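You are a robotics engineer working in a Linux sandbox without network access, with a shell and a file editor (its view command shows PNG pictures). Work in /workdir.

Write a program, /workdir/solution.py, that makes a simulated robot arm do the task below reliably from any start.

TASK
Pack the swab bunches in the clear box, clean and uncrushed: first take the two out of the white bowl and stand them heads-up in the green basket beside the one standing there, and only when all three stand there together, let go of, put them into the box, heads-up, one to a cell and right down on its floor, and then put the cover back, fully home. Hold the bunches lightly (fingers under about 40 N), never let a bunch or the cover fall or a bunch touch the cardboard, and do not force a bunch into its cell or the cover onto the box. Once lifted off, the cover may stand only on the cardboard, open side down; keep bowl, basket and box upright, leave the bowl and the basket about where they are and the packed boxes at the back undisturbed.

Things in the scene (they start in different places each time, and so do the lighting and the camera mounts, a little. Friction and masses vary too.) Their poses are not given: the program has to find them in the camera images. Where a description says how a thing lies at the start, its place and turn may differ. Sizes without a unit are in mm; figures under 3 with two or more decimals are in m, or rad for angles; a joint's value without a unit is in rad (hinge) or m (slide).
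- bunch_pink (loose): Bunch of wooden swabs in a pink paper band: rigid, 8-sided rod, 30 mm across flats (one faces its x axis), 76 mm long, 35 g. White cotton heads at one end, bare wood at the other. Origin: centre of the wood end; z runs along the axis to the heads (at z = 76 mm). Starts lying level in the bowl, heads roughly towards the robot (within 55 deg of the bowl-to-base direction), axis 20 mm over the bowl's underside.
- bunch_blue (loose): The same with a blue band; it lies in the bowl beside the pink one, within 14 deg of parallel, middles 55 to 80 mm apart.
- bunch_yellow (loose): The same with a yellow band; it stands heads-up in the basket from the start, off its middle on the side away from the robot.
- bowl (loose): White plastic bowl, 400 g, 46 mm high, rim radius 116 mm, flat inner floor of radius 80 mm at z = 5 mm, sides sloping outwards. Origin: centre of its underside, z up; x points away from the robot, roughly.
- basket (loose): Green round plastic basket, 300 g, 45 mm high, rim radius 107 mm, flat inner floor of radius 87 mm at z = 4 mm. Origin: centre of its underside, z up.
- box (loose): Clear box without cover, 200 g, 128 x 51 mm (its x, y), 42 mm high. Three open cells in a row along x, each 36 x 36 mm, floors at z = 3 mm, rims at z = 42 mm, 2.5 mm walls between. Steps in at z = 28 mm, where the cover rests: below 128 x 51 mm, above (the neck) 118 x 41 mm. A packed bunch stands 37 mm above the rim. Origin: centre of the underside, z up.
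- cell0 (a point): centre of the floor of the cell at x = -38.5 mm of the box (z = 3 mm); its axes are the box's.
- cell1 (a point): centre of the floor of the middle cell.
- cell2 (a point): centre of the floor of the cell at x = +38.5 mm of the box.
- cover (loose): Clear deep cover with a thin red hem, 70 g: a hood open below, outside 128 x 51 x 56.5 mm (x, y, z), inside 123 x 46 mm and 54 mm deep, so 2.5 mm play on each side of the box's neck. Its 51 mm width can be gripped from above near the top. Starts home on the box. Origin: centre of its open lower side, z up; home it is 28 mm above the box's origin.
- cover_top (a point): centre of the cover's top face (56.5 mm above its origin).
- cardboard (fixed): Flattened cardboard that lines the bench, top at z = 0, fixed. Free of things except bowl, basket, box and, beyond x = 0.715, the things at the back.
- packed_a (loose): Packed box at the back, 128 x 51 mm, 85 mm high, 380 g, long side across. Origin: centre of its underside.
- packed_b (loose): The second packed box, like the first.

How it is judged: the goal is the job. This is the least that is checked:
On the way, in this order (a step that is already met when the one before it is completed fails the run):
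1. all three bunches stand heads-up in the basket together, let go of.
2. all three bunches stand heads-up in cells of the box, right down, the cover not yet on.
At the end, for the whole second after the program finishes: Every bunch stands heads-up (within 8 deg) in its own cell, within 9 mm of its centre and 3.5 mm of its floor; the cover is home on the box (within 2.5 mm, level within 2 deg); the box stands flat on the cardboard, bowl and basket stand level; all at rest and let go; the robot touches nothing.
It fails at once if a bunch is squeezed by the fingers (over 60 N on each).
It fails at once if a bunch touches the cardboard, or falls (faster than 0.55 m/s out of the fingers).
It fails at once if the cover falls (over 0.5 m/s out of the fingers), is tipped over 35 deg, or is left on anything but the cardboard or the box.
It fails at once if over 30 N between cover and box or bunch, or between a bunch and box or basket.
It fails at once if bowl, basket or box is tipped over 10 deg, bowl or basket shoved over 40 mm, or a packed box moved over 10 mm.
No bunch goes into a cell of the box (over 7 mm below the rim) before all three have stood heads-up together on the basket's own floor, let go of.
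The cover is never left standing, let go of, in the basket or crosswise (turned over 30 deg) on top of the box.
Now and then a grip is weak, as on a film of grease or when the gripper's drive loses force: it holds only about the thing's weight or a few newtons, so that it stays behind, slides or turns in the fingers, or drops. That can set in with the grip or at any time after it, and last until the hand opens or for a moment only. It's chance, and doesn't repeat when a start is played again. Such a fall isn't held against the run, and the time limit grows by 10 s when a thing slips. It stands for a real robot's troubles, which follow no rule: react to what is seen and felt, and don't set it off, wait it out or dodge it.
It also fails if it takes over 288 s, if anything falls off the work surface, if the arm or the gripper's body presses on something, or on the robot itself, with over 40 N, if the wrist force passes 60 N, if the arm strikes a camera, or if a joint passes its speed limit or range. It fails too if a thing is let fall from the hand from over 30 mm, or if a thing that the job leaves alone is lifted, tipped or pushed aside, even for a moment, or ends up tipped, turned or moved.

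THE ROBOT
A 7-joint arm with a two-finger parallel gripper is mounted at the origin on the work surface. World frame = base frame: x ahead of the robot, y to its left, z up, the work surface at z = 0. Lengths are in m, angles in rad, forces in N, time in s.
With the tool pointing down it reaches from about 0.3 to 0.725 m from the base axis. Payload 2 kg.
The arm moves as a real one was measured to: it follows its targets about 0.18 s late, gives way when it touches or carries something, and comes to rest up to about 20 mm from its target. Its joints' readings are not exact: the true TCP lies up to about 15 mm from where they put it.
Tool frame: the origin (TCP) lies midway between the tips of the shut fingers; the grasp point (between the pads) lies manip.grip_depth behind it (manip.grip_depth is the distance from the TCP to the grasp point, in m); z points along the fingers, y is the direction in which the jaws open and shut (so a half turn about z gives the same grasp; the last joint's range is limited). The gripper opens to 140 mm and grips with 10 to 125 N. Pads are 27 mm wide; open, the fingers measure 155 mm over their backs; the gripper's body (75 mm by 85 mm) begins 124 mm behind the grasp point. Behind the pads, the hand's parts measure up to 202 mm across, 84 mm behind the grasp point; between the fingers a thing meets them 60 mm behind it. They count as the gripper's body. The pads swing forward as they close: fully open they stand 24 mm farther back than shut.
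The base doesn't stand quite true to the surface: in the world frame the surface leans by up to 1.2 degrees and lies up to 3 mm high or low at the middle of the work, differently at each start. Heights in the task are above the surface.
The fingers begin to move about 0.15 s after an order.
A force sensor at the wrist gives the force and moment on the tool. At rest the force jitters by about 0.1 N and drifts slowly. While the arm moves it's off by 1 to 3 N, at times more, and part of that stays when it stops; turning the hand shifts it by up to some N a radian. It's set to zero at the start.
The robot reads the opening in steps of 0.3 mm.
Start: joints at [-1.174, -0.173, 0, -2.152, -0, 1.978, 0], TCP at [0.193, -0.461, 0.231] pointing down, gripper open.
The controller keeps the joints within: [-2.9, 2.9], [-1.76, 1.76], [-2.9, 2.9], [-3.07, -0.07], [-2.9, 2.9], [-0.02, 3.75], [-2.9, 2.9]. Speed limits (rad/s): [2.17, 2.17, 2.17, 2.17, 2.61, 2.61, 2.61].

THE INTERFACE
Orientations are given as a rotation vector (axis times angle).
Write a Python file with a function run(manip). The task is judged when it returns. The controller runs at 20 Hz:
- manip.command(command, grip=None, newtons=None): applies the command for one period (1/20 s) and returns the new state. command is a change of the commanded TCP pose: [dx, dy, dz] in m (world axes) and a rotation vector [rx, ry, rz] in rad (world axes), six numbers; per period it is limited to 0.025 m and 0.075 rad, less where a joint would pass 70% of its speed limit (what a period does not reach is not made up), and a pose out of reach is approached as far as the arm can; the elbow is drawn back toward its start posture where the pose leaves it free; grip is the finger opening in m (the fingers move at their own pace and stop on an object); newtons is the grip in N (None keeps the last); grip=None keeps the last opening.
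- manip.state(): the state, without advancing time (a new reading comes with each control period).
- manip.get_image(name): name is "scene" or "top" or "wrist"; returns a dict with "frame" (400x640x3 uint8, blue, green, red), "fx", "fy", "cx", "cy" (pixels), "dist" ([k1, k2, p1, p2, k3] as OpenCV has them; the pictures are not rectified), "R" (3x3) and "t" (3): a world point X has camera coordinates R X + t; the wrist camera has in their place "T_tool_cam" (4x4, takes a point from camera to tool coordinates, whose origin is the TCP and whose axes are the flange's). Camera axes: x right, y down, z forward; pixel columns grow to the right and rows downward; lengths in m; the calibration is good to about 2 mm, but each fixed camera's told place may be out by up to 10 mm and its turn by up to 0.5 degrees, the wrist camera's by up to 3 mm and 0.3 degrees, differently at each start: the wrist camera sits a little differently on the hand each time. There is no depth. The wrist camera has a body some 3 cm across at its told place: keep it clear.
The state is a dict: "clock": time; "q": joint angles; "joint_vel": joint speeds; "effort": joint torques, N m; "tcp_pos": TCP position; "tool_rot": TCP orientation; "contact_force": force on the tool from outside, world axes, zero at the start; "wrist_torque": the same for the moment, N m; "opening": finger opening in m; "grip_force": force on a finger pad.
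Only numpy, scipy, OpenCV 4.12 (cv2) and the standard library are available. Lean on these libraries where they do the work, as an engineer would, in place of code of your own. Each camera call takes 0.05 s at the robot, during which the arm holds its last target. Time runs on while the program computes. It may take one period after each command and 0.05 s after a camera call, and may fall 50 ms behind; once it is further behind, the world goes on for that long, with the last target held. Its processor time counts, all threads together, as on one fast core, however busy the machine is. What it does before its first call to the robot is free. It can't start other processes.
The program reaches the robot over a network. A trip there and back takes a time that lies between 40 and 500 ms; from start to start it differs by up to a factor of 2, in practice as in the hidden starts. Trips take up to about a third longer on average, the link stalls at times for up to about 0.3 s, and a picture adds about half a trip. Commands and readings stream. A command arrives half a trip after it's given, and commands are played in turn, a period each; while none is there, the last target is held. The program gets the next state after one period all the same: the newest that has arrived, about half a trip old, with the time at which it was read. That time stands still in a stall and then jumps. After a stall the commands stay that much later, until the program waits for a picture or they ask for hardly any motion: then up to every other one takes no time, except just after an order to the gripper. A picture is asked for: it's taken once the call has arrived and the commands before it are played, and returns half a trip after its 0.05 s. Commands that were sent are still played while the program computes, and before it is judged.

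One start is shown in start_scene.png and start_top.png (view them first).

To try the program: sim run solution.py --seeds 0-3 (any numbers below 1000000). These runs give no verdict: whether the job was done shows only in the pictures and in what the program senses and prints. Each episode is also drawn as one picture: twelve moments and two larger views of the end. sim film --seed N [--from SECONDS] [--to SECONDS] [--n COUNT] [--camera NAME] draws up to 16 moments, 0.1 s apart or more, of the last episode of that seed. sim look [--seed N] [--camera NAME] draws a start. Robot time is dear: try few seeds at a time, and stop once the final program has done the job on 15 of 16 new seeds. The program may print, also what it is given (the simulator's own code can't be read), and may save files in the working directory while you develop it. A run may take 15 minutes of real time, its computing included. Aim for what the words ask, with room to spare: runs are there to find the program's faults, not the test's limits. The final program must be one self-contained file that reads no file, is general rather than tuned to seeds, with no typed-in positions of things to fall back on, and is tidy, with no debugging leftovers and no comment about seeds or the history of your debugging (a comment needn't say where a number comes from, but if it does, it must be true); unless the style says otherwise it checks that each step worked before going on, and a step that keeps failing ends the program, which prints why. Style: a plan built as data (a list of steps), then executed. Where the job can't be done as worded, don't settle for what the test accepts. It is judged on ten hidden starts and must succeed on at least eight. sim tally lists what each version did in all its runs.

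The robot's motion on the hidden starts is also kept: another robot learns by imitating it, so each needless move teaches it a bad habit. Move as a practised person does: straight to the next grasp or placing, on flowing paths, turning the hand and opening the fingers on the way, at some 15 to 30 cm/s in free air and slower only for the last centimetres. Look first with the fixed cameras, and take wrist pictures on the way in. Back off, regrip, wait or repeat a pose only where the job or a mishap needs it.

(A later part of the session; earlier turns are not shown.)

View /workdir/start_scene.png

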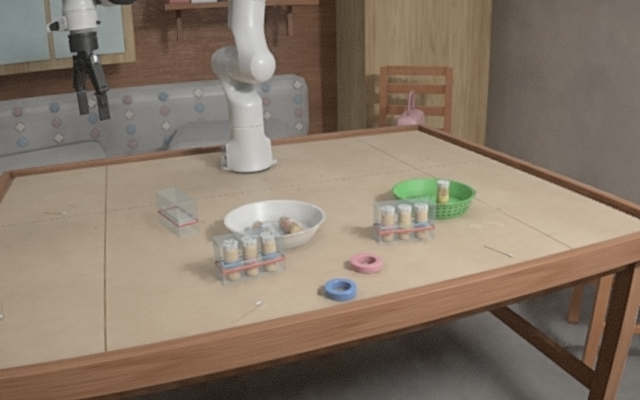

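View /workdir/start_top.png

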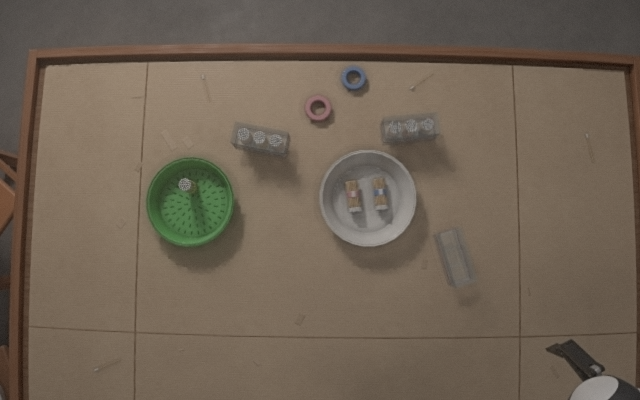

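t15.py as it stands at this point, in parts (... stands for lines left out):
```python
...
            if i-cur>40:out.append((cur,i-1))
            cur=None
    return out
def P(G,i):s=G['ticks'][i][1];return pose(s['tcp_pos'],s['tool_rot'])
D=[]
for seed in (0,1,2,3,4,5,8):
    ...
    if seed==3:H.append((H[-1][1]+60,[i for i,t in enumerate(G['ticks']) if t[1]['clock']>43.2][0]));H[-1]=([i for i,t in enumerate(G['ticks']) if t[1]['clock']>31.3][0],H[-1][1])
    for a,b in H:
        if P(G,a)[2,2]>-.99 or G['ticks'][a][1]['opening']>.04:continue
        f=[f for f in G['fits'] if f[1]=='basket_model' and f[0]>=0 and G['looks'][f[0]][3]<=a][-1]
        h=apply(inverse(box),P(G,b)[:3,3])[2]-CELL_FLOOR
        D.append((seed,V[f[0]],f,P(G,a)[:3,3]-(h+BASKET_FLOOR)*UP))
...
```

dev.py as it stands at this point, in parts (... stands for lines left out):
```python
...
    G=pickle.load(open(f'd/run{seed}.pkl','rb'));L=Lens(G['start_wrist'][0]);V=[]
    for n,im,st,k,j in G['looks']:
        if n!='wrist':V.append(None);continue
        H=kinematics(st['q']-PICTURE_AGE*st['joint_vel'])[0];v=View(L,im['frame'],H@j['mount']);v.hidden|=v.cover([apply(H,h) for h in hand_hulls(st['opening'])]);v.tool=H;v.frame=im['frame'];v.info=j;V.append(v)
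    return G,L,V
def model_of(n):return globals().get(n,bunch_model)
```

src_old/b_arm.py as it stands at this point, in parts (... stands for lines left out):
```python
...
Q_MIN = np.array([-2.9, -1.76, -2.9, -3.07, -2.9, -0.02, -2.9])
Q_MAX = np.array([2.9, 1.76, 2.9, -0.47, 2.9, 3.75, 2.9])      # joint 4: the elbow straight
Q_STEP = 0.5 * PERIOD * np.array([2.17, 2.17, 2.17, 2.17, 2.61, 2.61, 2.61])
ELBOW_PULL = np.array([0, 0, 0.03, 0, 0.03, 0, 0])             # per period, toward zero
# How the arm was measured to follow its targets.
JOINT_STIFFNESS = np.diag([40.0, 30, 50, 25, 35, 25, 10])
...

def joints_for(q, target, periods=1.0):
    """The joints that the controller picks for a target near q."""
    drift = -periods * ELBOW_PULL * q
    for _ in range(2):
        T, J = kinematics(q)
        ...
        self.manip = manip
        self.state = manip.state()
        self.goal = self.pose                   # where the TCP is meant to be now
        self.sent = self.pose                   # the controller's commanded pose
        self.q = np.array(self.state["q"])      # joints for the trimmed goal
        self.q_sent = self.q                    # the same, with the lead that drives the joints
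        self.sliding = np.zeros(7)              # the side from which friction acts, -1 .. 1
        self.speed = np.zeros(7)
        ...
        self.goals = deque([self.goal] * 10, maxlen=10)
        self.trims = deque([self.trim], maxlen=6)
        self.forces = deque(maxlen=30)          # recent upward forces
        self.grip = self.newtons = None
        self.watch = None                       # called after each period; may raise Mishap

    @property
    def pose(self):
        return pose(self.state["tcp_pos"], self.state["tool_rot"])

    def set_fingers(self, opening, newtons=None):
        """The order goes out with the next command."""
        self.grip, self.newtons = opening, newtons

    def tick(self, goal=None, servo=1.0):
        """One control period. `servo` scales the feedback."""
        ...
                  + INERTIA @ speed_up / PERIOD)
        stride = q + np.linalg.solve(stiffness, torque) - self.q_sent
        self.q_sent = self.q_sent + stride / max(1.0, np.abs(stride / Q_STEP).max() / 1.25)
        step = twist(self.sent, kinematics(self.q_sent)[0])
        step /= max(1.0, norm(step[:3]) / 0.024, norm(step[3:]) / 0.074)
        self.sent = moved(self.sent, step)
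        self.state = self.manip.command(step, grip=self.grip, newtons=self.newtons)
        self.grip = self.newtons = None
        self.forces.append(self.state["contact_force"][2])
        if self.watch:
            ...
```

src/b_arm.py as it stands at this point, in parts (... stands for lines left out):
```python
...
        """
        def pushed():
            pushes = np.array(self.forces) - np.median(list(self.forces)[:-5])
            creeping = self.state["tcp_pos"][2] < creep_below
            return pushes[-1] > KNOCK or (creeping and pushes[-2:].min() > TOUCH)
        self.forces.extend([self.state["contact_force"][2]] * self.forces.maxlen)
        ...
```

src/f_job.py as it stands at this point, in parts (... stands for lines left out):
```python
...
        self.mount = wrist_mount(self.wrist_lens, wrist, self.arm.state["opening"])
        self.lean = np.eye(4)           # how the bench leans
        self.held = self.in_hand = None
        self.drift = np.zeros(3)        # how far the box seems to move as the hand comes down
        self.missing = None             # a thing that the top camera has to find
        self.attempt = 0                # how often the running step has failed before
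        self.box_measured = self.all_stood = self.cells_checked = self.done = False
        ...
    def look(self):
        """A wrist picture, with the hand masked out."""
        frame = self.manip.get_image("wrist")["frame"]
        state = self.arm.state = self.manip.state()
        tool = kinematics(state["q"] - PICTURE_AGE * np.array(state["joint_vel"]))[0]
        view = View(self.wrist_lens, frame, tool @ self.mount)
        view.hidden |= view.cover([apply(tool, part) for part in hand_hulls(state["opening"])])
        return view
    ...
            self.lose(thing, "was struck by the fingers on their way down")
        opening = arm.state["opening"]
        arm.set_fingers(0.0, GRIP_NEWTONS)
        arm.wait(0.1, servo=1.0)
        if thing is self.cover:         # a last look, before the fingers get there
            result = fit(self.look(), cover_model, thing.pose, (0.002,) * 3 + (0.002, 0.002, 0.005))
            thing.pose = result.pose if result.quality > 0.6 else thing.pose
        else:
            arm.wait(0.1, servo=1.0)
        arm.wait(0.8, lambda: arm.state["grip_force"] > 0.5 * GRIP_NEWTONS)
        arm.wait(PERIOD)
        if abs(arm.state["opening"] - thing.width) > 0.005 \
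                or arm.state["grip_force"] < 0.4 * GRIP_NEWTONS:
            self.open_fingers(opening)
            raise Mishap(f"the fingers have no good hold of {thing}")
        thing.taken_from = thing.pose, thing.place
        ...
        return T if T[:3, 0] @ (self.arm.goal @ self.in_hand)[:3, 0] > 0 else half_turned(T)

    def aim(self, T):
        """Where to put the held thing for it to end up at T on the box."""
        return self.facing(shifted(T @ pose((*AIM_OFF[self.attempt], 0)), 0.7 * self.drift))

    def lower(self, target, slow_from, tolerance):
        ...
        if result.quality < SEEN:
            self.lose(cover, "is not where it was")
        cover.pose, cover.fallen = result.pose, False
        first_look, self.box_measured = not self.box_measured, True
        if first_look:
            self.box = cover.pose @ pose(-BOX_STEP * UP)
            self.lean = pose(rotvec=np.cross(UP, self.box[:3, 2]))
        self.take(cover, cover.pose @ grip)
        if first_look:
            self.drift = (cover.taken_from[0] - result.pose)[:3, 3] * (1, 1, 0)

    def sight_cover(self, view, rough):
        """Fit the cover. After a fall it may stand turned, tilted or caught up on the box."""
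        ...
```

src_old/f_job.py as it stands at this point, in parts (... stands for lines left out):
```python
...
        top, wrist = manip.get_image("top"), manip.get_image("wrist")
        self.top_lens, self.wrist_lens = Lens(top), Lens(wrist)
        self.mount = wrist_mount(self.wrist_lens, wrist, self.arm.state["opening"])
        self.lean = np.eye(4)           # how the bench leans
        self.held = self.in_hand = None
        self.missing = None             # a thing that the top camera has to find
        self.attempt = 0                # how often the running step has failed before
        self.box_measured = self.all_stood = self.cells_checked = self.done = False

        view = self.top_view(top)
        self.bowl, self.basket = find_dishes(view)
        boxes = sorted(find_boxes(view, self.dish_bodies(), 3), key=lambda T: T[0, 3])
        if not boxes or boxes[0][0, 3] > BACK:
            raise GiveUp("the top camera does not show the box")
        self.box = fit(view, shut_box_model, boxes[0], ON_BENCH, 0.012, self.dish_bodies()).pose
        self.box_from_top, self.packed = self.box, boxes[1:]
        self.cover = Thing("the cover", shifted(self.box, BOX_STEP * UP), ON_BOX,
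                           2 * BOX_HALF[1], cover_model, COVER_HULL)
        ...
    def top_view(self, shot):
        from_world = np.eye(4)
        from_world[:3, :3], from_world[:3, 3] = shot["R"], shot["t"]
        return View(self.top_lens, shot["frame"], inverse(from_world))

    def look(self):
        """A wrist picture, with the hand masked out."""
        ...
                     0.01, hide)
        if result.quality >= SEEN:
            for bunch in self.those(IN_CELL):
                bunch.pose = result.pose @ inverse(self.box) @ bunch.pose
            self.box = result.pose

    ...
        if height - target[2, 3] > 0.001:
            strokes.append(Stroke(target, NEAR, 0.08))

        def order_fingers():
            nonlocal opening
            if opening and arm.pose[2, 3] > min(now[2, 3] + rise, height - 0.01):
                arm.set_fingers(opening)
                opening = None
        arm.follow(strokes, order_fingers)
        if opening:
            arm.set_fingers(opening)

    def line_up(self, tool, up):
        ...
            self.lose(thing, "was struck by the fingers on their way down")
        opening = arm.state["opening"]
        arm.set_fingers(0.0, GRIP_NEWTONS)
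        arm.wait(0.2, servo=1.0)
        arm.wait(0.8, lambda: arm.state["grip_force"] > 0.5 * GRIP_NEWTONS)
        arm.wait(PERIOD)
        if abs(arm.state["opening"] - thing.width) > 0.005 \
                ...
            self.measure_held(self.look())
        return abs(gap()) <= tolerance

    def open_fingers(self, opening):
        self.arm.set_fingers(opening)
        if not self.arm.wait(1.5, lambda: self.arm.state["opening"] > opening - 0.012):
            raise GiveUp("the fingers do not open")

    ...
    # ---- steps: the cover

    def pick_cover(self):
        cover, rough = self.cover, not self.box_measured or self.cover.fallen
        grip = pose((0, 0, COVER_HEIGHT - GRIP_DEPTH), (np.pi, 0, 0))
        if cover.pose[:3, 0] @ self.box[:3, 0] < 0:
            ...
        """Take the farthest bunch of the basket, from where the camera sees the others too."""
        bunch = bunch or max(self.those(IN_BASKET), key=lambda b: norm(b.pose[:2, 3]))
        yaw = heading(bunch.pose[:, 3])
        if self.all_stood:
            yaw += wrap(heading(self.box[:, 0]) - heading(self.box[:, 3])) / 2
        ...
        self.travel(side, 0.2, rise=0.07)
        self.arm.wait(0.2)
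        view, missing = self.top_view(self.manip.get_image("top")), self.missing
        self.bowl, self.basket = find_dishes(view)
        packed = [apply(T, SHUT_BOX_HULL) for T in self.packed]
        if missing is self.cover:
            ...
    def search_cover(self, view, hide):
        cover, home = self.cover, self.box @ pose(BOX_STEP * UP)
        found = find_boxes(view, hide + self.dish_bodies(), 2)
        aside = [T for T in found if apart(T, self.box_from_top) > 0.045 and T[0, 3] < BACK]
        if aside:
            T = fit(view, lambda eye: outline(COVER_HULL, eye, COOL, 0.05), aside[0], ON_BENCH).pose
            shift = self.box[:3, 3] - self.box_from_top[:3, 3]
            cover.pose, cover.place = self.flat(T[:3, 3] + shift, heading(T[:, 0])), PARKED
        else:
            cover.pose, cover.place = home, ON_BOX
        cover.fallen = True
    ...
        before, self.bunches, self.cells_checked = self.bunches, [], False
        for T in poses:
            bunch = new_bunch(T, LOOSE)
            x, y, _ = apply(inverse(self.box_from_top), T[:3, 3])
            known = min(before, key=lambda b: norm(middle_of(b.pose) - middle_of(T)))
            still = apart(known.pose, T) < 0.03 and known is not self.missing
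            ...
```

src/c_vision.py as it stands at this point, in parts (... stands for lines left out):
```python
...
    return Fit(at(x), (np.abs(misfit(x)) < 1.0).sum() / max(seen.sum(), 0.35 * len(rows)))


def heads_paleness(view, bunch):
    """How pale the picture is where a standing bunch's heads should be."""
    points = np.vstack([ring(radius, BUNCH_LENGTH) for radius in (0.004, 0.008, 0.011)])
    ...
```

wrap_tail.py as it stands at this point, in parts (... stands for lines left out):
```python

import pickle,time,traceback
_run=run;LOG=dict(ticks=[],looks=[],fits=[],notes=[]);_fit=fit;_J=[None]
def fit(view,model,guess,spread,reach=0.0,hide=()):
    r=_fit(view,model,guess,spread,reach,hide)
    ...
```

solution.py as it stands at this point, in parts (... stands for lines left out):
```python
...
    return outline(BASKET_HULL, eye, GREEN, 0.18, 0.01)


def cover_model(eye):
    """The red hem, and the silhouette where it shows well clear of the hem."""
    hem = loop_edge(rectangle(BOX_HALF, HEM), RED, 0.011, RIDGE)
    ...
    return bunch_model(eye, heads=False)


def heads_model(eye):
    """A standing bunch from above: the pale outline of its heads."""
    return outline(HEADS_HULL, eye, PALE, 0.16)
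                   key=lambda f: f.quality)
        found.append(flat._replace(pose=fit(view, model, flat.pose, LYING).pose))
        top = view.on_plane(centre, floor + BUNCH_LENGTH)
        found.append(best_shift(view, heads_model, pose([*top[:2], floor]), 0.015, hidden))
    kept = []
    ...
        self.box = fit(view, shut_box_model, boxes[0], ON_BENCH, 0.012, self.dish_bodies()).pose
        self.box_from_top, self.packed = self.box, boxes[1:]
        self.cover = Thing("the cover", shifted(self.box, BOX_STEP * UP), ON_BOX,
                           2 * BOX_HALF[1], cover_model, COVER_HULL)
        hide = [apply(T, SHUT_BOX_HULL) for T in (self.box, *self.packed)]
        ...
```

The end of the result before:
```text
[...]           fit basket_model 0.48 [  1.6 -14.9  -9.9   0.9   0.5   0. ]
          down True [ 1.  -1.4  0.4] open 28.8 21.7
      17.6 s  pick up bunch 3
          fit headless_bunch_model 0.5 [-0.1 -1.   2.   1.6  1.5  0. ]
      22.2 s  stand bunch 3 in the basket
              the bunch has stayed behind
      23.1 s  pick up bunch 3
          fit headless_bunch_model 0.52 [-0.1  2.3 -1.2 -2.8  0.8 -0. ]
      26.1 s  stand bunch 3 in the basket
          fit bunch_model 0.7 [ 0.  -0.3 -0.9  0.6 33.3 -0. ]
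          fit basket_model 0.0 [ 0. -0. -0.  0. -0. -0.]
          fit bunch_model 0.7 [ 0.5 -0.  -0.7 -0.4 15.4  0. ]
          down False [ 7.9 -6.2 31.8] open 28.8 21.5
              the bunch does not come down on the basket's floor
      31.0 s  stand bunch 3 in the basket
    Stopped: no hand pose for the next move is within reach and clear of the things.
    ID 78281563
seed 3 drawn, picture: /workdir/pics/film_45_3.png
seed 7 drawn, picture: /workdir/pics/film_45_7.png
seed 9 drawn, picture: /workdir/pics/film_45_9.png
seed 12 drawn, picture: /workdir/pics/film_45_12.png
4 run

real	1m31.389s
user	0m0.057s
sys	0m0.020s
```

```bash
cd /workdir && cat > cal.py <<'E'
exec(open('t15.py').read().split("D=[]")[0])
def pairs(seed):
    G,L,V=load(seed);out=[];tops=[]
    def ql(i):st=G['looks'][i][2];return st['q']-PICTURE_AGE*st['joint_vel']
    def rel(f,T=None,p=(0,0,0)):return apply(inverse(V[f[0]].tool)@(fit(V[f[0]],model_of(f[1]),*f[2:6]).pose if T is None else T),p)
    W=[f for f in G['fits'] if f[0]>=0 and V[f[0]]]
    B=[f for f in W if f[1]=='basket_model' and f[7]>.6];Bt=[f for f in B if V[f[0]].tool[2,2]<-.95]
    if Bt:
        ref=(ql(Bt[0][0]),rel(Bt[0],p=(0,0,.045)))
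        for f in B:
            if f is not Bt[0]:out.append(('basket' if V[f[0]].tool[2,2]<-.95 else 'side',ref,(ql(f[0]),rel(f,p=(0,0,.045))),.002 if V[f[0]].tool[2,2]<-.95 else .005))
        T0=fit(V[Bt[0][0]],basket_model,*Bt[0][2:6]).pose
        heads=[fit(V[f[0]],heads_model,at_height(f[6],T0[2,3]+.004),f[3],.006).pose for f in W if f[0]==Bt[0][0] and f[1]=='heads_model' and f[7]>.45]
        for a,b in holds(G):
            if P(G,b)[2,2]<-.9 or seed==7 and b>400:continue
            g=[g for g in W if g[1]=='bunch_model' and G['looks'][g[0]][3]<=b][-1];p=rel(g,g[6]);foot=apply(P(G,b),p)
            h=min(heads,key=lambda h:norm(h[:3,3]-foot))
            if norm(h[:3,3]-foot)<.03:out.append(('placed',(ql(Bt[0][0]),rel(Bt[0],h)),(G['ticks'][b][1]['q'],p),.002))
    C=[f for f in W if f[1]=='cover_model']
    for f,g in zip(C,C[1:]):
        if g[0]==f[0]+1 and g[3][0]==.002 and g[3][1]==.002 and g[7]>.6:out.append(('drift',(ql(f[0]),rel(f)),(ql(g[0]),rel(g)),.0006))
    T=fit(V[0],cover_model,*C[0][2:6]).pose;R=inverse(V[0].tool)@T
    tops.append((ql(0),R[:3,3],C[0][2][:3,3]))
    if Bt:tops.append((ref[0],ref[1],[f for f in G['fits'] if f[0]<0 and f[1]=='basket_model'][0][6][:3,3]+.045*UP))
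    return dict(pairs=out,up=(ql(0),R[:3,2]),tops=tops)
import sys
S={int(s):pairs(int(s)) for s in sys.argv[1:]};pickle.dump(S,open('d/cal.pkl','wb'))
E
cat > cal2.py <<'E'
exec(open('dev.py').read());S=pickle.load(open('d/cal.pkl','rb'))
def W(o,d):return apply(kinematics(o[0]+d)[0],o[1])
def res(D,d,k=1):
    r=[(W(a,d)-W(b,d))/s for n,a,b,s in D['pairs']]
    r.append((kinematics(D['up'][0]+d)[0][:3,:3]@D['up'][1])[:2]/.011)
    r+=[(W(t,d)-t[2])/(.008,.008,.007) for t in D['tops']]
    return np.concatenate(r)
def report(f):
    for n in('basket','side','placed','drift'):
        e=np.array([W(a,f(k))-W(b,f(k)) for k,D in S.items() for m,a,b,s in D['pairs'] if m==n])*1e3;print('  ',n,len(e),'mean',e.mean(0).round(1),'rms',np.sqrt((e**2).mean(0)).round(1),'max',abs(e).max(0).round(1))
    e=np.array([(kinematics(D['up'][0]+f(k))[0][:3,:3]@D['up'][1])[:2] for k,D in S.items()])*1e3;print('   up',e.mean(0).round(1),e.std(0).round(1))
    e=np.array([W(t,f(k))-t[2] for k,D in S.items() for t in D['tops']])*1e3;print('   top',e.mean(0).round(1),e.std(0).round(1))
report(lambda k:np.zeros(7))
r=least_squares(lambda d:np.r_[np.concatenate([res(D,d) for D in S.values()]),d/.02],np.zeros(7),loss='soft_l1',f_scale=1.5);d=r.x;print(d*1e3,np.sqrt(np.diag(np.linalg.inv(r.jac.T@r.jac)))*1e3);report(lambda k:d)
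P={k:least_squares(lambda e:np.r_[res(D,d+e),e/.006],np.zeros(7),loss='soft_l1',f_scale=1.5).x+d for k,D in S.items()}
for k in P:print(k,(P[k]*1e3).round())
report(P.get)
E
timeout 300 python3 cal.py 0 1 2 3 4 5 7 8 9 12 && timeout 300 python3 cal2.py
```

```text
   basket 21 mean [ 0.3 -0.7 -0.6] rms [0.7 1.3 1. ] max [1.5 3.  1.9]
   side 19 mean [ 1.1 -5.9  3.4] rms [7.3 7.1 7.3] max [11.5 12.5 13.4]
   placed 17 mean [ 3.3 -5.5  2.2] rms [7.1 7.1 7. ] max [11.2 12.  10.9]
   drift 7 mean [-0.2 -1.8  0.6] rms [0.5 1.8 0.8] max [1.1 2.5 1.4]
   up [-7.3 17. ] [11.1  8.6]
   top [ 4.6 -8.1  3.9] [7.2 6.  3.1]
[-2.8921 -0.5665  7.2145 -4.3876 18.9714 -5.8285 -6.0441] [3.7342 3.0892 1.7238 3.2576 1.2507 2.0435 5.0472]
   basket 21 mean [ 0.4  0.2 -0.3] rms [0.6 0.8 0.6] max [1.  1.5 1.3]
   side 19 mean [-0.6 -0.2  2.6] rms [2.6 2.1 3. ] max [5.6 3.3 4.9]
   placed 17 mean [ 0.1 -0.1  0.2] rms [1.3 1.8 1.2] max [4.1 4.8 3.2]
   drift 7 mean [ 0.  -0.   0.4] rms [0.4 0.4 0.6] max [0.7 0.6 1.1]
   up [-4.5 -1.4] [10.7  7.5]
   top [0.5 0.6 1.8] [5.9 5.9 3.1]
0 [-2.  0.  5. -3. 21. -6. -6.]
1 [ 2. -0.  7. -4. 21. -7. -6.]
2 [-3. -1.  6. -3. 21. -5. -4.]
3 [-6. -2.  7. -5. 19. -6. -6.]
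4 [-0.  0.  7. -5. 18. -4. -7.]
5 [-4. -1.  7. -1. 16. -9. -6.]
7 [-4. -3.  9. -8. 18. -5. -5.]
8 [-7.  1.  5. -4. 18. -4. -7.]
9 [-3. -1.  9. -4. 19. -6. -6.]
12 [-2.  2.  8. -8. 23. -7. -6.]
   basket 21 mean [ 0.3  0.2 -0.4] rms [0.5 0.8 0.6] max [1.1 1.6 1.2]
   side 19 mean [-0.7 -0.4  2.5] rms [2.6 2.1 2.9] max [6.2 3.9 5.2]
   placed 17 mean [ 0.  -0.2  0.1] rms [1.3 1.4 1.1] max [4.  3.3 2.9]
   drift 7 mean [-0.  -0.   0.4] rms [0.4 0.2 0.6] max [0.7 0.4 0.9]
   up [-4.1 -1.6] [10.2  6.2]
   top [0.3 0.5 1.8] [5.7 4.2 2.9]
```

```bash
cd /workdir && cat > t21.py <<'E'
exec(open('dev.py').read());S=pickle.load(open('d/cal.pkl','rb'));d=np.array([-2.9,-.6,7.2,-4.4,19,-5.8,-6])*1e-3
for k,D in S.items():print(k,[((apply(kinematics(t[0]+d)[0],t[1])-t[2])*1e3).round(1) for t in D['tops']])
O=[]
for seed,n in((7,1),(12,1),(9,0)):
    G,L,V=load(seed);F=[f for f in G['fits'] if f[1]=='bunch_model' and f[0]>=0 and V[f[0]] and V[f[0]].tool[2,2]>-.9];I=sorted({f[0] for f in F});f=[f for f in F if f[0]==I[n]][0];v=V[f[0]]
    c=(300,185,400,315);O.append(overlay(L,v.frame,v,[(bunch_model,f[6])],c,5))
    for l in (WARM,PALE):O.append(cv2.cvtColor(cv2.resize(np.uint8(np.clip(v.layers[l][c[1]:c[3],c[0]:c[2]]*400+110,0,255)),None,fx=5,fy=5),8))
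sheet(O,3)
E
timeout 100 python3 t21.py; sim film --seed 12 --from 26 --to 32 --n 8 --camera scene
```

View /workdir/pics/m.png

```text
0 [array([-4. , -0.3,  2.3]), array([-4.9, -0.3,  3.7])]
1 [array([ 9. , -8.4,  2.8]), array([ 13.3, -10.2,   2.5])]
2 [array([-5.2,  2.4, -2.8]), array([-5.3,  0.3,  1. ])]
3 [array([-0.4,  9. , -3.7]), array([1.1, 5.7, 0.4])]
4 [array([ 3.7, -5.9,  6.8]), array([ 7.3, -4.9,  3.1])]
5 [array([ 2.1,  2.9, -3.7]), array([4.2, 3.4, 5.3])]
7 [array([ 0.6,  2.2, -1. ]), array([2.3, 4.5, 6.9])]
8 [array([ 2.2, 12.3,  1.4]), array([3.8, 8.5, 1.3])]
9 [array([-10.1,  -0.3,   3.3]), array([-9.7, -3.2,  0.2])]
12 [array([-0.3, -6.5,  5.7])]
picture: /workdir/pics/part_1_12.png
```

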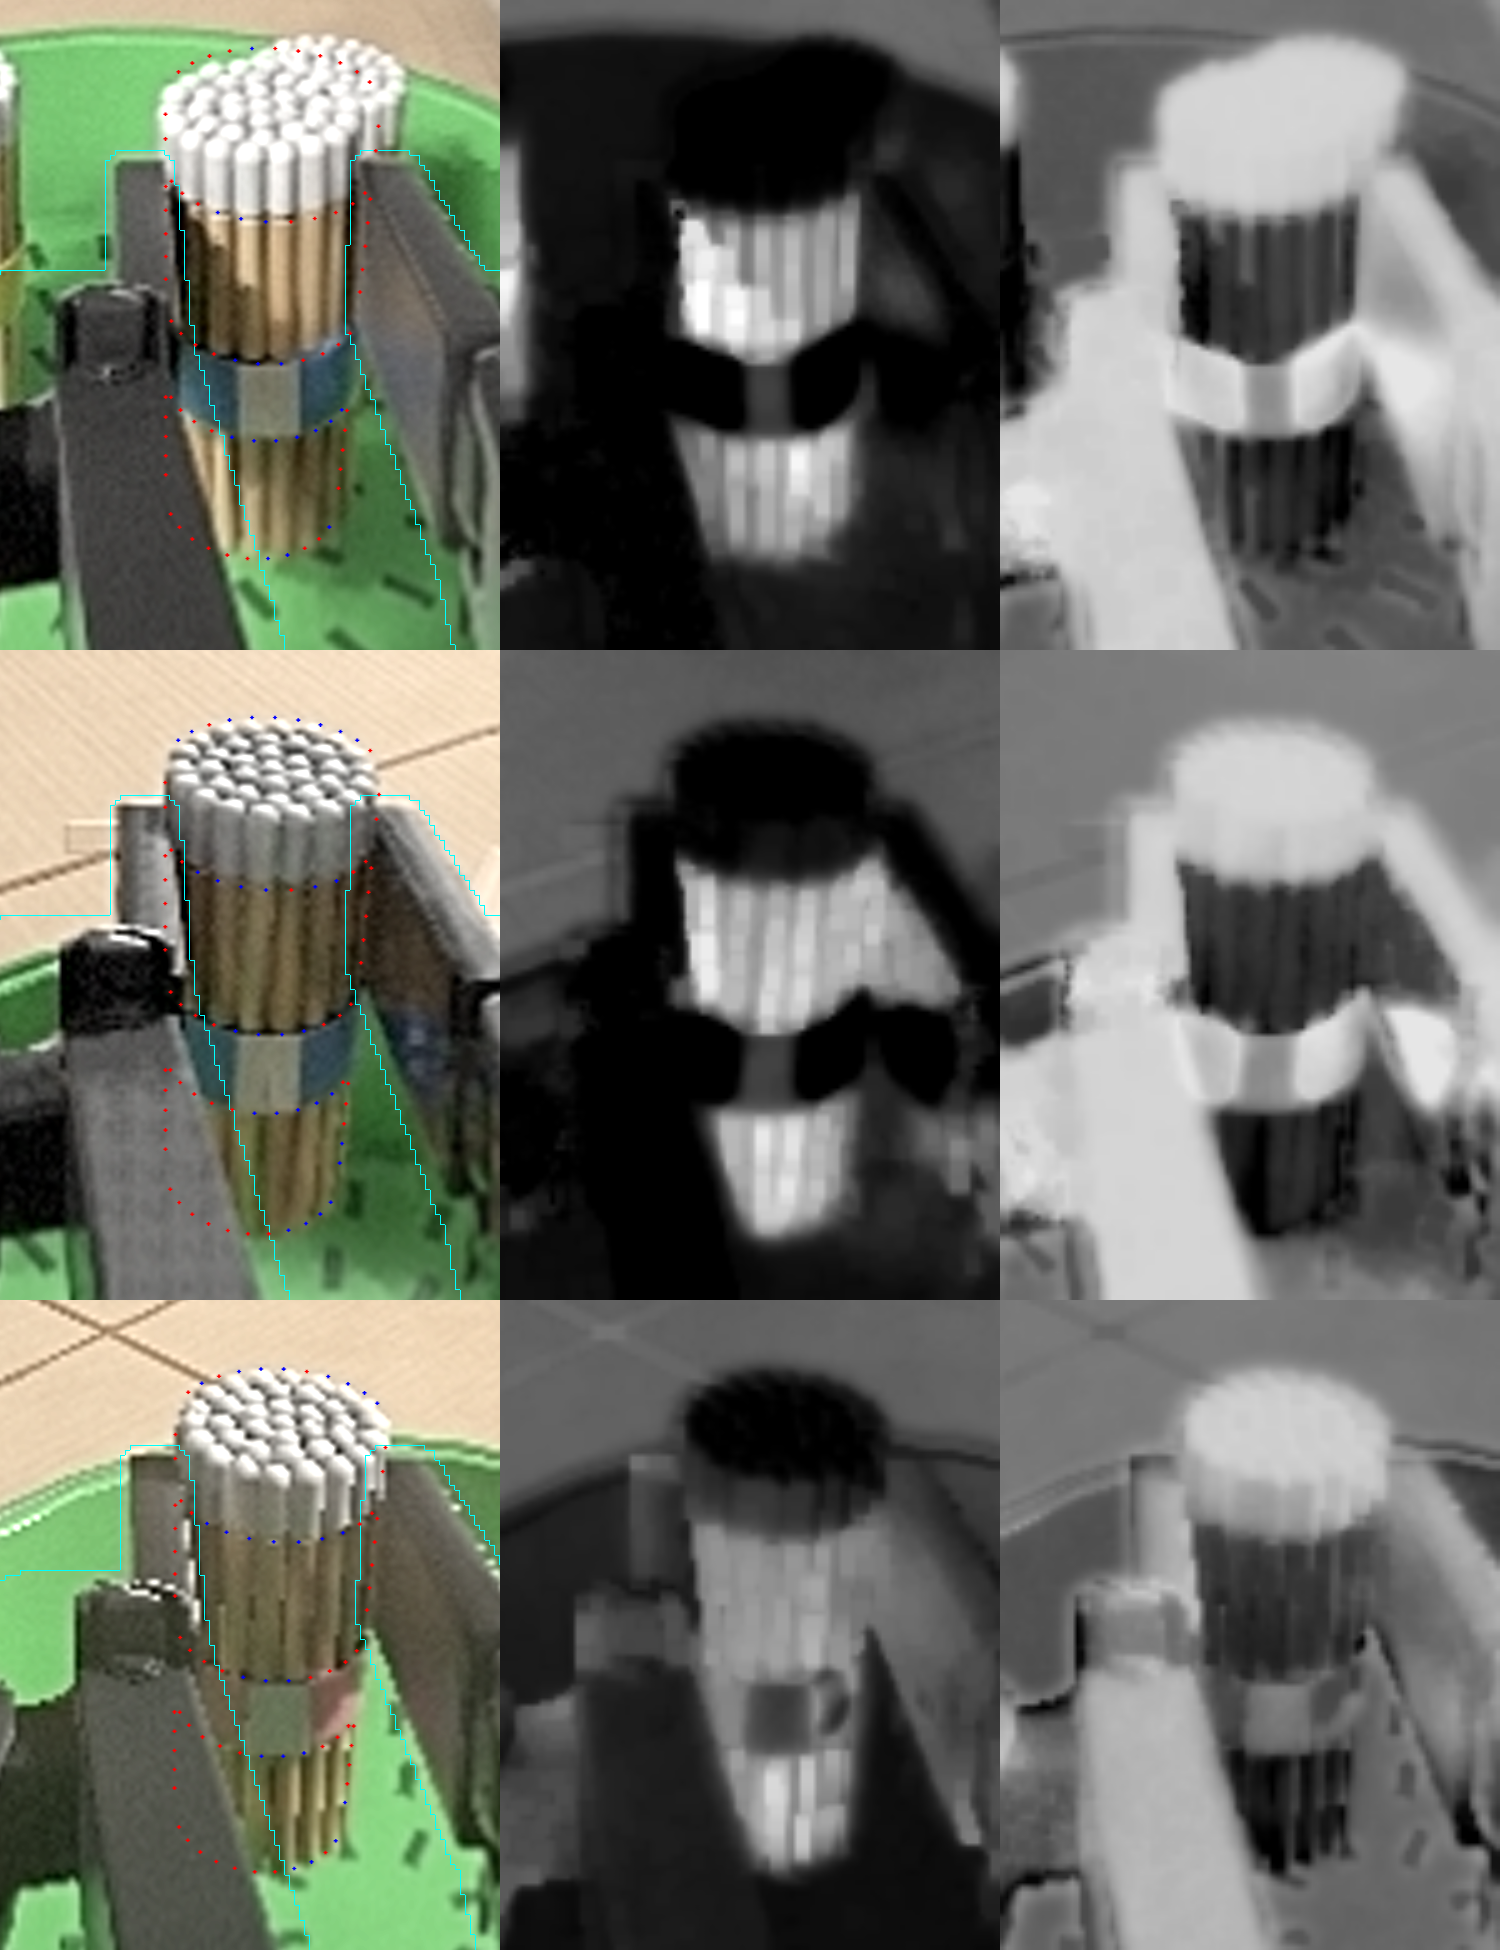

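```bash
cd /workdir && python3 - <<'P'
def sub(f,a,b):
    t=open(f).read();assert t.count(a)==1,(f,a,t.count(a));open(f,'w').write(t.replace(a,b))
A,B,C,D,E,F=['src/'+x for x in('a_head.py','b_arm.py','c_vision.py','d_survey.py','e_reach.py','f_job.py')]
# calibration
sub(B,'''ELBOW_PULL =''','''# To be added to the joint readings; calibrated from wrist pictures taken in many postures.
Q_OFFSET = 1e-3 * np.array([-2.9, -0.6, 7.2, -4.4, 19.0, -5.8, -6.0])
ELBOW_PULL =''')
sub(B,'''        self.sent = self.pose                   # the controller's commanded pose
        self.q = np.array(self.state["q"])      # joints for the trimmed goal
''','''        self.sent = pose(self.state["tcp_pos"], self.state["tool_rot"])     # as last commanded
        self.q = self.state["q"] + Q_OFFSET     # joints for the trimmed goal
''')
sub(B,'''        return pose(self.state["tcp_pos"], self.state["tool_rot"])

''','''        return self.pose_before(0.0)

    def pose_before(self, seconds):
        """The TCP's pose a moment before the last reading."""
        q, speed = self.state["q"], np.array(self.state["joint_vel"])
        return kinematics(q + Q_OFFSET - seconds * speed)[0]

''')
sub(B,"twist(self.sent, kinematics(self.q_sent)[0])","twist(self.sent, kinematics(self.q_sent - Q_OFFSET)[0])")
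sub(B,'''self.state["tcp_pos"][2] < creep_below''','''self.pose[2, 3] < creep_below''')
sub(B,"drift = -periods * ELBOW_PULL * q","drift = -periods * ELBOW_PULL * (q - Q_OFFSET)")
sub(F,'''        state = self.arm.state = self.manip.state()
        tool = kinematics(state["q"] - PICTURE_AGE * np.array(state["joint_vel"]))[0]
''','''        state = self.arm.state = self.manip.state()
        tool = self.arm.pose_before(PICTURE_AGE)
''')
sub(F,'''        self.drift = np.zeros(3)        # how far the box seems to move as the hand comes down
''','')
sub(F,'''        arm.wait(0.1, servo=1.0)
        if thing is self.cover:         # a last look, before the fingers get there
            result = fit(self.look(), cover_model, thing.pose, (0.002,) * 3 + (0.002, 0.002, 0.005))
            thing.pose = result.pose if result.quality > 0.6 else thing.pose
        else:
            arm.wait(0.1, servo=1.0)
''','''        arm.wait(0.2, servo=1.0)
''')
sub(F,'''        first_look, self.box_measured = not self.box_measured, True
        if first_look:
            self.box = cover.pose @ pose(-BOX_STEP * UP)
            self.lean = pose(rotvec=np.cross(UP, self.box[:3, 2]))
        self.take(cover, cover.pose @ grip)
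        if first_look:
            self.drift = (cover.taken_from[0] - result.pose)[:3, 3] * (1, 1, 0)
''','''        if self.top_error is None:
            self.register(cover.pose @ pose(-BOX_STEP * UP))
        self.take(cover, cover.pose @ grip)
''')
sub(F,"self.cover, not self.box_measured or self.cover.fallen","self.cover, self.top_error is None or self.cover.fallen")
sub(F,"self.box_measured = self.all_stood","self.all_stood")
sub(F,'''        self.lean = np.eye(4)           # how the bench leans
''','''        self.lean = np.eye(4)           # how the bench leans
        self.top_error = None           # how far off the top camera sees things, once known
''')
sub(F,"self.box_from_top, self.packed = self.box, boxes[1:]","self.packed = boxes[1:]")
sub(F,'''        return View(self.top_lens, shot["frame"], inverse(from_world))
''','''        error = np.zeros(3) if self.top_error is None else self.top_error
        return View(self.top_lens, shot["frame"], shifted(inverse(from_world), -error))

    def register(self, box):
        """The wrist camera has shown where the box really is: move everything else along."""
        self.top_error, self.box = (self.box - box)[:3, 3], box
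        self.lean = pose(rotvec=np.cross(UP, box[:3, 2]))
        self.bowl, self.basket, *self.packed = (shifted(T, -self.top_error)
                                                for T in (self.bowl, self.basket, *self.packed))
        for bunch in self.bunches:
            bunch.pose = shifted(bunch.pose, -self.top_error)
''')
sub(F,'''        self.bowl, self.basket = find_dishes(view)
        packed =''','''        self.bowl, self.basket = find_dishes(view)
        packed =''')
sub(F,"apart(T, self.box_from_top) > 0.045","apart(T, self.box) > 0.045")
sub(F,'''            shift = self.box[:3, 3] - self.box_from_top[:3, 3]
            cover.pose, cover.place = self.flat(T[:3, 3] + shift, heading(T[:, 0])), PARKED
''','''            cover.pose, cover.place = self.flat(T[:3, 3], heading(T[:, 0])), PARKED
''')
sub(F,"inverse(self.box_from_top)","inverse(self.box)")
sub(F,'''        return self.facing(shifted(T @ pose((*AIM_OFF[self.attempt], 0)), 0.7 * self.drift))''','''        return self.facing(T @ pose((*AIM_OFF[self.attempt], 0)))''')
sub(F,'''        """Where to put the held thing for it to end up at T on the box."""''','''        """Where to steer the held thing for T on the box: a little aside once that has failed."""''')
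sub(F,'''        def order_fingers():
            nonlocal opening
            if opening and arm.pose[2, 3] > min(now[2, 3] + rise, height - 0.01):
                arm.set_fingers(opening)
                opening = None
        arm.follow(strokes, order_fingers)
        if opening:
            arm.set_fingers(opening)
''','''        def order_fingers():
            shut = arm.state["opening"] < BUNCH_RADIUS
            if opening and (shut or arm.pose[2, 3] > min(now[2, 3] + rise, height - 0.01)):
                arm.set_fingers(opening)
        arm.follow(strokes, order_fingers)
        if opening:
            self.open_fingers(opening, 0.003)
''')
sub(B,'''        """The order goes out with the next command."""
        self.grip, self.newtons = opening, newtons
''','''        """A new order goes out with the next command."""
        if opening != self.ordered:
            self.ordered, self.grip, self.newtons = opening, opening, newtons
''')
sub(B,"        self.grip = self.newtons = None\n        self.watch","        self.ordered = self.grip = self.newtons = None\n        self.watch")
sub(F,'''    def open_fingers(self, opening):
        self.arm.set_fingers(opening)
        if not self.arm.wait(1.5, lambda: self.arm.state["opening"] > opening - 0.012):''','''    def open_fingers(self, opening, within=0.012):
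        self.arm.set_fingers(opening)
        if not self.arm.wait(3.0, lambda: self.arm.state["opening"] > opening - within):''')
sub(C,'''def heads_paleness(''','''def bunch_colours(view, bunch):
    """How well wood, heads and the gap below the wood end show their colours there, 0 .. 1."""
    facing = heading(apply(inverse(bunch), view.eye[:3, 3]))
    skin = np.array([0.014 * level(facing + angle) for angle in (-0.5, -0.25, 0, 0.25, 0.5)])
    shares = []
    for heights, layer, sign, least in (((3, 9, 15, 21), WARM, 1, 0.03), ((42, 51, 60), WARM, 1, 0.03),
                                        ((66, 70, 74), PALE, 1, 0.12), ((-4, -8), WARM, -1, -0.05)):
        points = (skin + 1e-3 * np.array(heights)[:, None, None] * UP).reshape(-1, 3)
        pixels = _nearest(view.hidden, view.project(apply(bunch, points)))
        right = (sign * view.layers[layer][pixels] > least)[view.hidden[pixels] == 0]
        shares.append((right.sum() + 0.25) / (len(right) + 0.5))
    return np.mean(shares)


def heads_paleness(''')
sub('dev.py',"H=kinematics(st['q']-PICTURE_AGE*st['joint_vel'])[0];","H=kinematics(st['q']+G.get('off',0)-PICTURE_AGE*st['joint_vel'])[0];")
sub('wrap_tail.py',"LOG=dict(ticks","LOG=dict(off=Q_OFFSET,ticks")
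sub('t15.py',"return pose(s['tcp_pos'],s['tool_rot'])","return kinematics(s['q']+G.get('off',0))[0]")
P
cat > t22.py <<'E'
exec(open('dev.py').read())
pads=pose((0,0,-.01))
def hyp(tool,ih,turn,slide):return tool@pads@pose(rotvec=(0,turn,0))@inverse(pads)@ih@pose(slide*UP)
for seed in (0,1,2,3,4,5,7,8,9,12):
    G,L,V=load(seed);seen=set()
    for f in G['fits']:
        if f[1]!='bunch_model' or f[0]<0 or not V[f[0]] or f[0] in seen:continue
        seen.add(f[0]);v=V[f[0]];T=fit(v,bunch_model,*f[2:4]).pose;ih=inverse(v.tool)@T
        def sc(T):return bunch_colours(v,T),best_shift(v,bunch_model,T,0,v.hidden).quality
        H=[(sum(s:=sc(hyp(v.tool,ih,t,sl))),np.round(s,2).tolist(),round(np.degrees(t)),round(sl*1e3)) for t in np.radians(np.arange(-102,103,6)) for sl in np.arange(-.024,.033,.004) if abs(t)>.25 or abs(sl)>.009]
        print(seed,'tilt' if v.tool[2,2]>-.9 else 'hang',np.round(sc(T),2),'q %.2f'%f[7],'best other',max(H)[1:],'maxcol',max(H,key=lambda h:h[1][0])[1:])
E
timeout 600 python3 t22.py
```

View /workdir/pics/part_1_12.png

```text
0 tilt [0.88 0.95] q 0.62 best other ([0.79, 0.77], 18, 4) maxcol ([0.87, 0.44], -24, 24)
0 tilt [0.95 0.97] q 0.84 best other ([0.79, 0.61], 18, 4) maxcol ([0.86, 0.41], -24, 20)
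0 hang [0.82 1.01] q 0.72 best other ([0.48, 0.87], 36, -8) maxcol ([0.72, 0.48], -6, 12)
0 hang [0.72 0.9 ] q 0.50 best other ([0.76, 0.82], 12, 16) maxcol ([0.76, 0.82], 12, 16)
0 hang [0.53 0.82] q 0.42 best other ([0.67, 0.93], 42, -20) maxcol ([0.79, 0.72], 12, 24)
0 hang [0.78 0.81] q 0.62 best other ([0.66, 0.73], 6, 20) maxcol ([0.73, 0.51], 6, 32)
1 tilt [0.89 1.06] q 0.67 best other ([0.84, 0.56], -24, 16) maxcol ([0.84, 0.56], -24, 16)
1 tilt [0.92 0.91] q 0.36 best other ([0.8, 0.7], -30, 16) maxcol ([0.81, 0.63], -30, 24)
1 tilt [0.86 0.99] q 0.62 best other ([0.79, 0.64], 24, 8) maxcol ([0.81, 0.49], -30, 8)
1 tilt [0.93 1.07] q 0.64 best other ([0.79, 0.77], 24, 8) maxcol ([0.84, 0.68], 18, 8)
1 hang [0.76 1.08] q 0.67 best other ([0.73, 0.65], 0, 12) maxcol ([0.77, 0.39], -6, 16)
1 hang [0.57 1.03] q 0.64 best other ([0.49, 0.87], 42, -8) maxcol ([0.66, 0.6], 12, 16)
1 hang [0.7  1.09] q 0.72 best other ([0.51, 0.97], 30, -16) maxcol ([0.7, 0.33], 6, 32)
2 tilt [0.97 1.13] q 0.59 best other ([0.61, 0.86], -30, 4) maxcol ([0.86, 0.54], -30, 20)
2 tilt [0.95 0.94] q 0.61 best other ([0.68, 0.68], -30, 4) maxcol ([0.86, 0.34], -24, 20)
2 hang [0.91 1.01] q 0.79 best other ([0.78, 0.53], -6, 16) maxcol ([0.78, 0.53], -6, 16)
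2 hang [0.7  0.77] q 0.75 best other ([0.69, 0.84], 12, 12) maxcol ([0.72, 0.64], 12, 24)
2 hang [0.71 0.94] q 0.62 best other ([0.48, 0.9], 36, -8) maxcol ([0.7, 0.61], 12, 12)
3 tilt [0.96 0.92] q 0.76 best other ([0.74, 0.73], -42, -4) maxcol ([0.86, 0.53], -36, 16)
3 tilt [0.96 0.96] q 0.68 best other ([0.89, 0.73], -36, 16) maxcol ([0.9, 0.55], -36, 12)
3 hang [0.83 1.15] q 0.58 best other ([0.48, 0.93], 54, -8) maxcol ([0.79, 0.6], -6, 16)
3 hang [0.56 0.76] q 0.42 best other ([0.48, 0.85], 42, -12) maxcol ([0.72, 0.42], 0, 12)
3 hang [0.76 0.86] q 0.67 best other ([0.68, 0.81], 6, 24) maxcol ([0.7, 0.53], 6, 12)
4 tilt [0.92 1.08] q 0.76 best other ([0.89, 0.6], -30, 20) maxcol ([0.89, 0.6], -30, 20)
4 tilt [0.96 0.98] q 0.68 best other ([0.87, 0.63], -30, 20) maxcol ([0.87, 0.63], -30, 20)
4 hang [0.78 1.11] q 0.71 best other ([0.76, 0.67], -6, 20) maxcol ([0.77, 0.58], -6, 16)
4 hang [0.67 1.06] q 0.67 best other ([0.81, 1.07], 48, -8) maxcol ([0.84, 0.68], 48, -4)
4 hang [0.62 0.72] q 0.50 best other ([0.72, 0.7], 30, -24) maxcol ([0.72, 0.7], 30, -24)
5 tilt [0.96 0.95] q 0.76 best other ([0.87, 0.66], -30, 16) maxcol ([0.91, 0.57], -30, 20)
5 tilt [0.96 0.93] q 0.70 best other ([0.7, 0.81], -36, 12) maxcol ([0.86, 0.57], -30, 20)
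5 tilt [0.93 1.  ] q 0.63 best other ([0.81, 0.79], 18, 4) maxcol ([0.86, 0.52], -36, 24)
5 tilt [0.96 1.04] q 0.79 best other ([0.87, 0.56], -30, 12) maxcol ([0.87, 0.56], -30, 12)
5 hang [0.84 1.14] q 0.88 best other ([0.49, 0.92], 42, -12) maxcol ([0.8, 0.55], -6, 16)
5 hang [0.58 0.95] q 0.58 best other ([0.69, 0.81], 12, 12) maxcol ([0.72, 0.68], 12, 20)
5 hang [0.71 0.96] q 0.58 best other ([0.68, 0.83], 6, 20) maxcol ([0.7, 0.57], 6, 28)
7 tilt [0.97 0.98] q 0.69 best other ([0.84, 0.62], 18, 4) maxcol ([0.87, 0.4], 18, 0)
7 tilt [0.94 0.96] q 0.36 best other ([0.85, 0.72], 18, 4) maxcol ([0.9, 0.58], -36, 24)
7 hang [0.83 0.96] q 0.67 best other ([0.48, 0.77], 54, -4) maxcol ([0.74, 0.4], -6, 16)
7 hang [0.63 0.77] q 0.54 best other ([0.7, 0.74], 12, 12) maxcol ([0.7, 0.74], 12, 12)
7 hang [0.71 0.84] q 0.62 best other ([0.57, 0.93], 12, -12) maxcol ([0.72, 0.42], 6, 32)
8 tilt [0.97 0.93] q 0.53 best other ([0.84, 0.67], -36, 24) maxcol ([0.87, 0.57], -36, 28)
8 tilt [0.97 1.04] q 0.69 best other ([0.85, 0.75], 18, 4) maxcol ([0.87, 0.4], -42, 28)
8 tilt [0.91 0.97] q 0.69 best other ([0.87, 0.74], -30, 16) maxcol ([0.87, 0.74], -30, 16)
8 hang [0.91 1.01] q 0.71 best other ([0.47, 0.89], 54, -8) maxcol ([0.76, 0.4], -6, 16)
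8 hang [0.57 0.71] q 0.42 best other ([0.69, 0.86], 12, 12) maxcol ([0.71, 0.74], 12, 24)
8 hang [0.64 0.61] q 0.50 best other ([0.71, 0.64], 12, 12) maxcol ([0.71, 0.64], 12, 12)
8 hang [0.57 0.76] q 0.71 best other ([0.51, 0.96], 12, -12) maxcol ([0.73, 0.62], 12, 12)
8 hang [0.7  0.92] q 0.64 best other ([0.53, 0.93], 36, -8) maxcol ([0.72, 0.41], 6, 32)
9 tilt [0.89 0.96] q 0.59 best other ([0.77, 0.57], 18, 4) maxcol ([0.84, 0.38], -30, 20)
9 tilt [0.91 0.83] q 0.71 best other ([0.82, 0.62], -30, 16) maxcol ([0.82, 0.62], -30, 16)
9 hang [0.79 1.11] q 0.75 best other ([0.49, 0.96], 42, -8) maxcol ([0.77, 0.57], -6, 16)
9 hang [0.51 0.76] q 0.52 best other ([0.49, 0.8], 36, -12) maxcol ([0.68, 0.45], 12, 28)
9 hang [0.64 0.99] q 0.75 best other ([0.77, 0.85], 30, -12) maxcol ([0.77, 0.85], 30, -12)
12 tilt [0.96 1.07] q 0.72 best other ([0.83, 0.58], -36, 16) maxcol ([0.87, 0.4], -30, 20)
12 tilt [0.96 0.99] q 0.70 best other ([0.84, 0.72], 18, 4) maxcol ([0.87, 0.54], -36, 16)
12 tilt [0.96 0.99] q 0.70 best other ([0.84, 0.72], 18, 4) maxcol ([0.91, 0.62], -36, 16)
```

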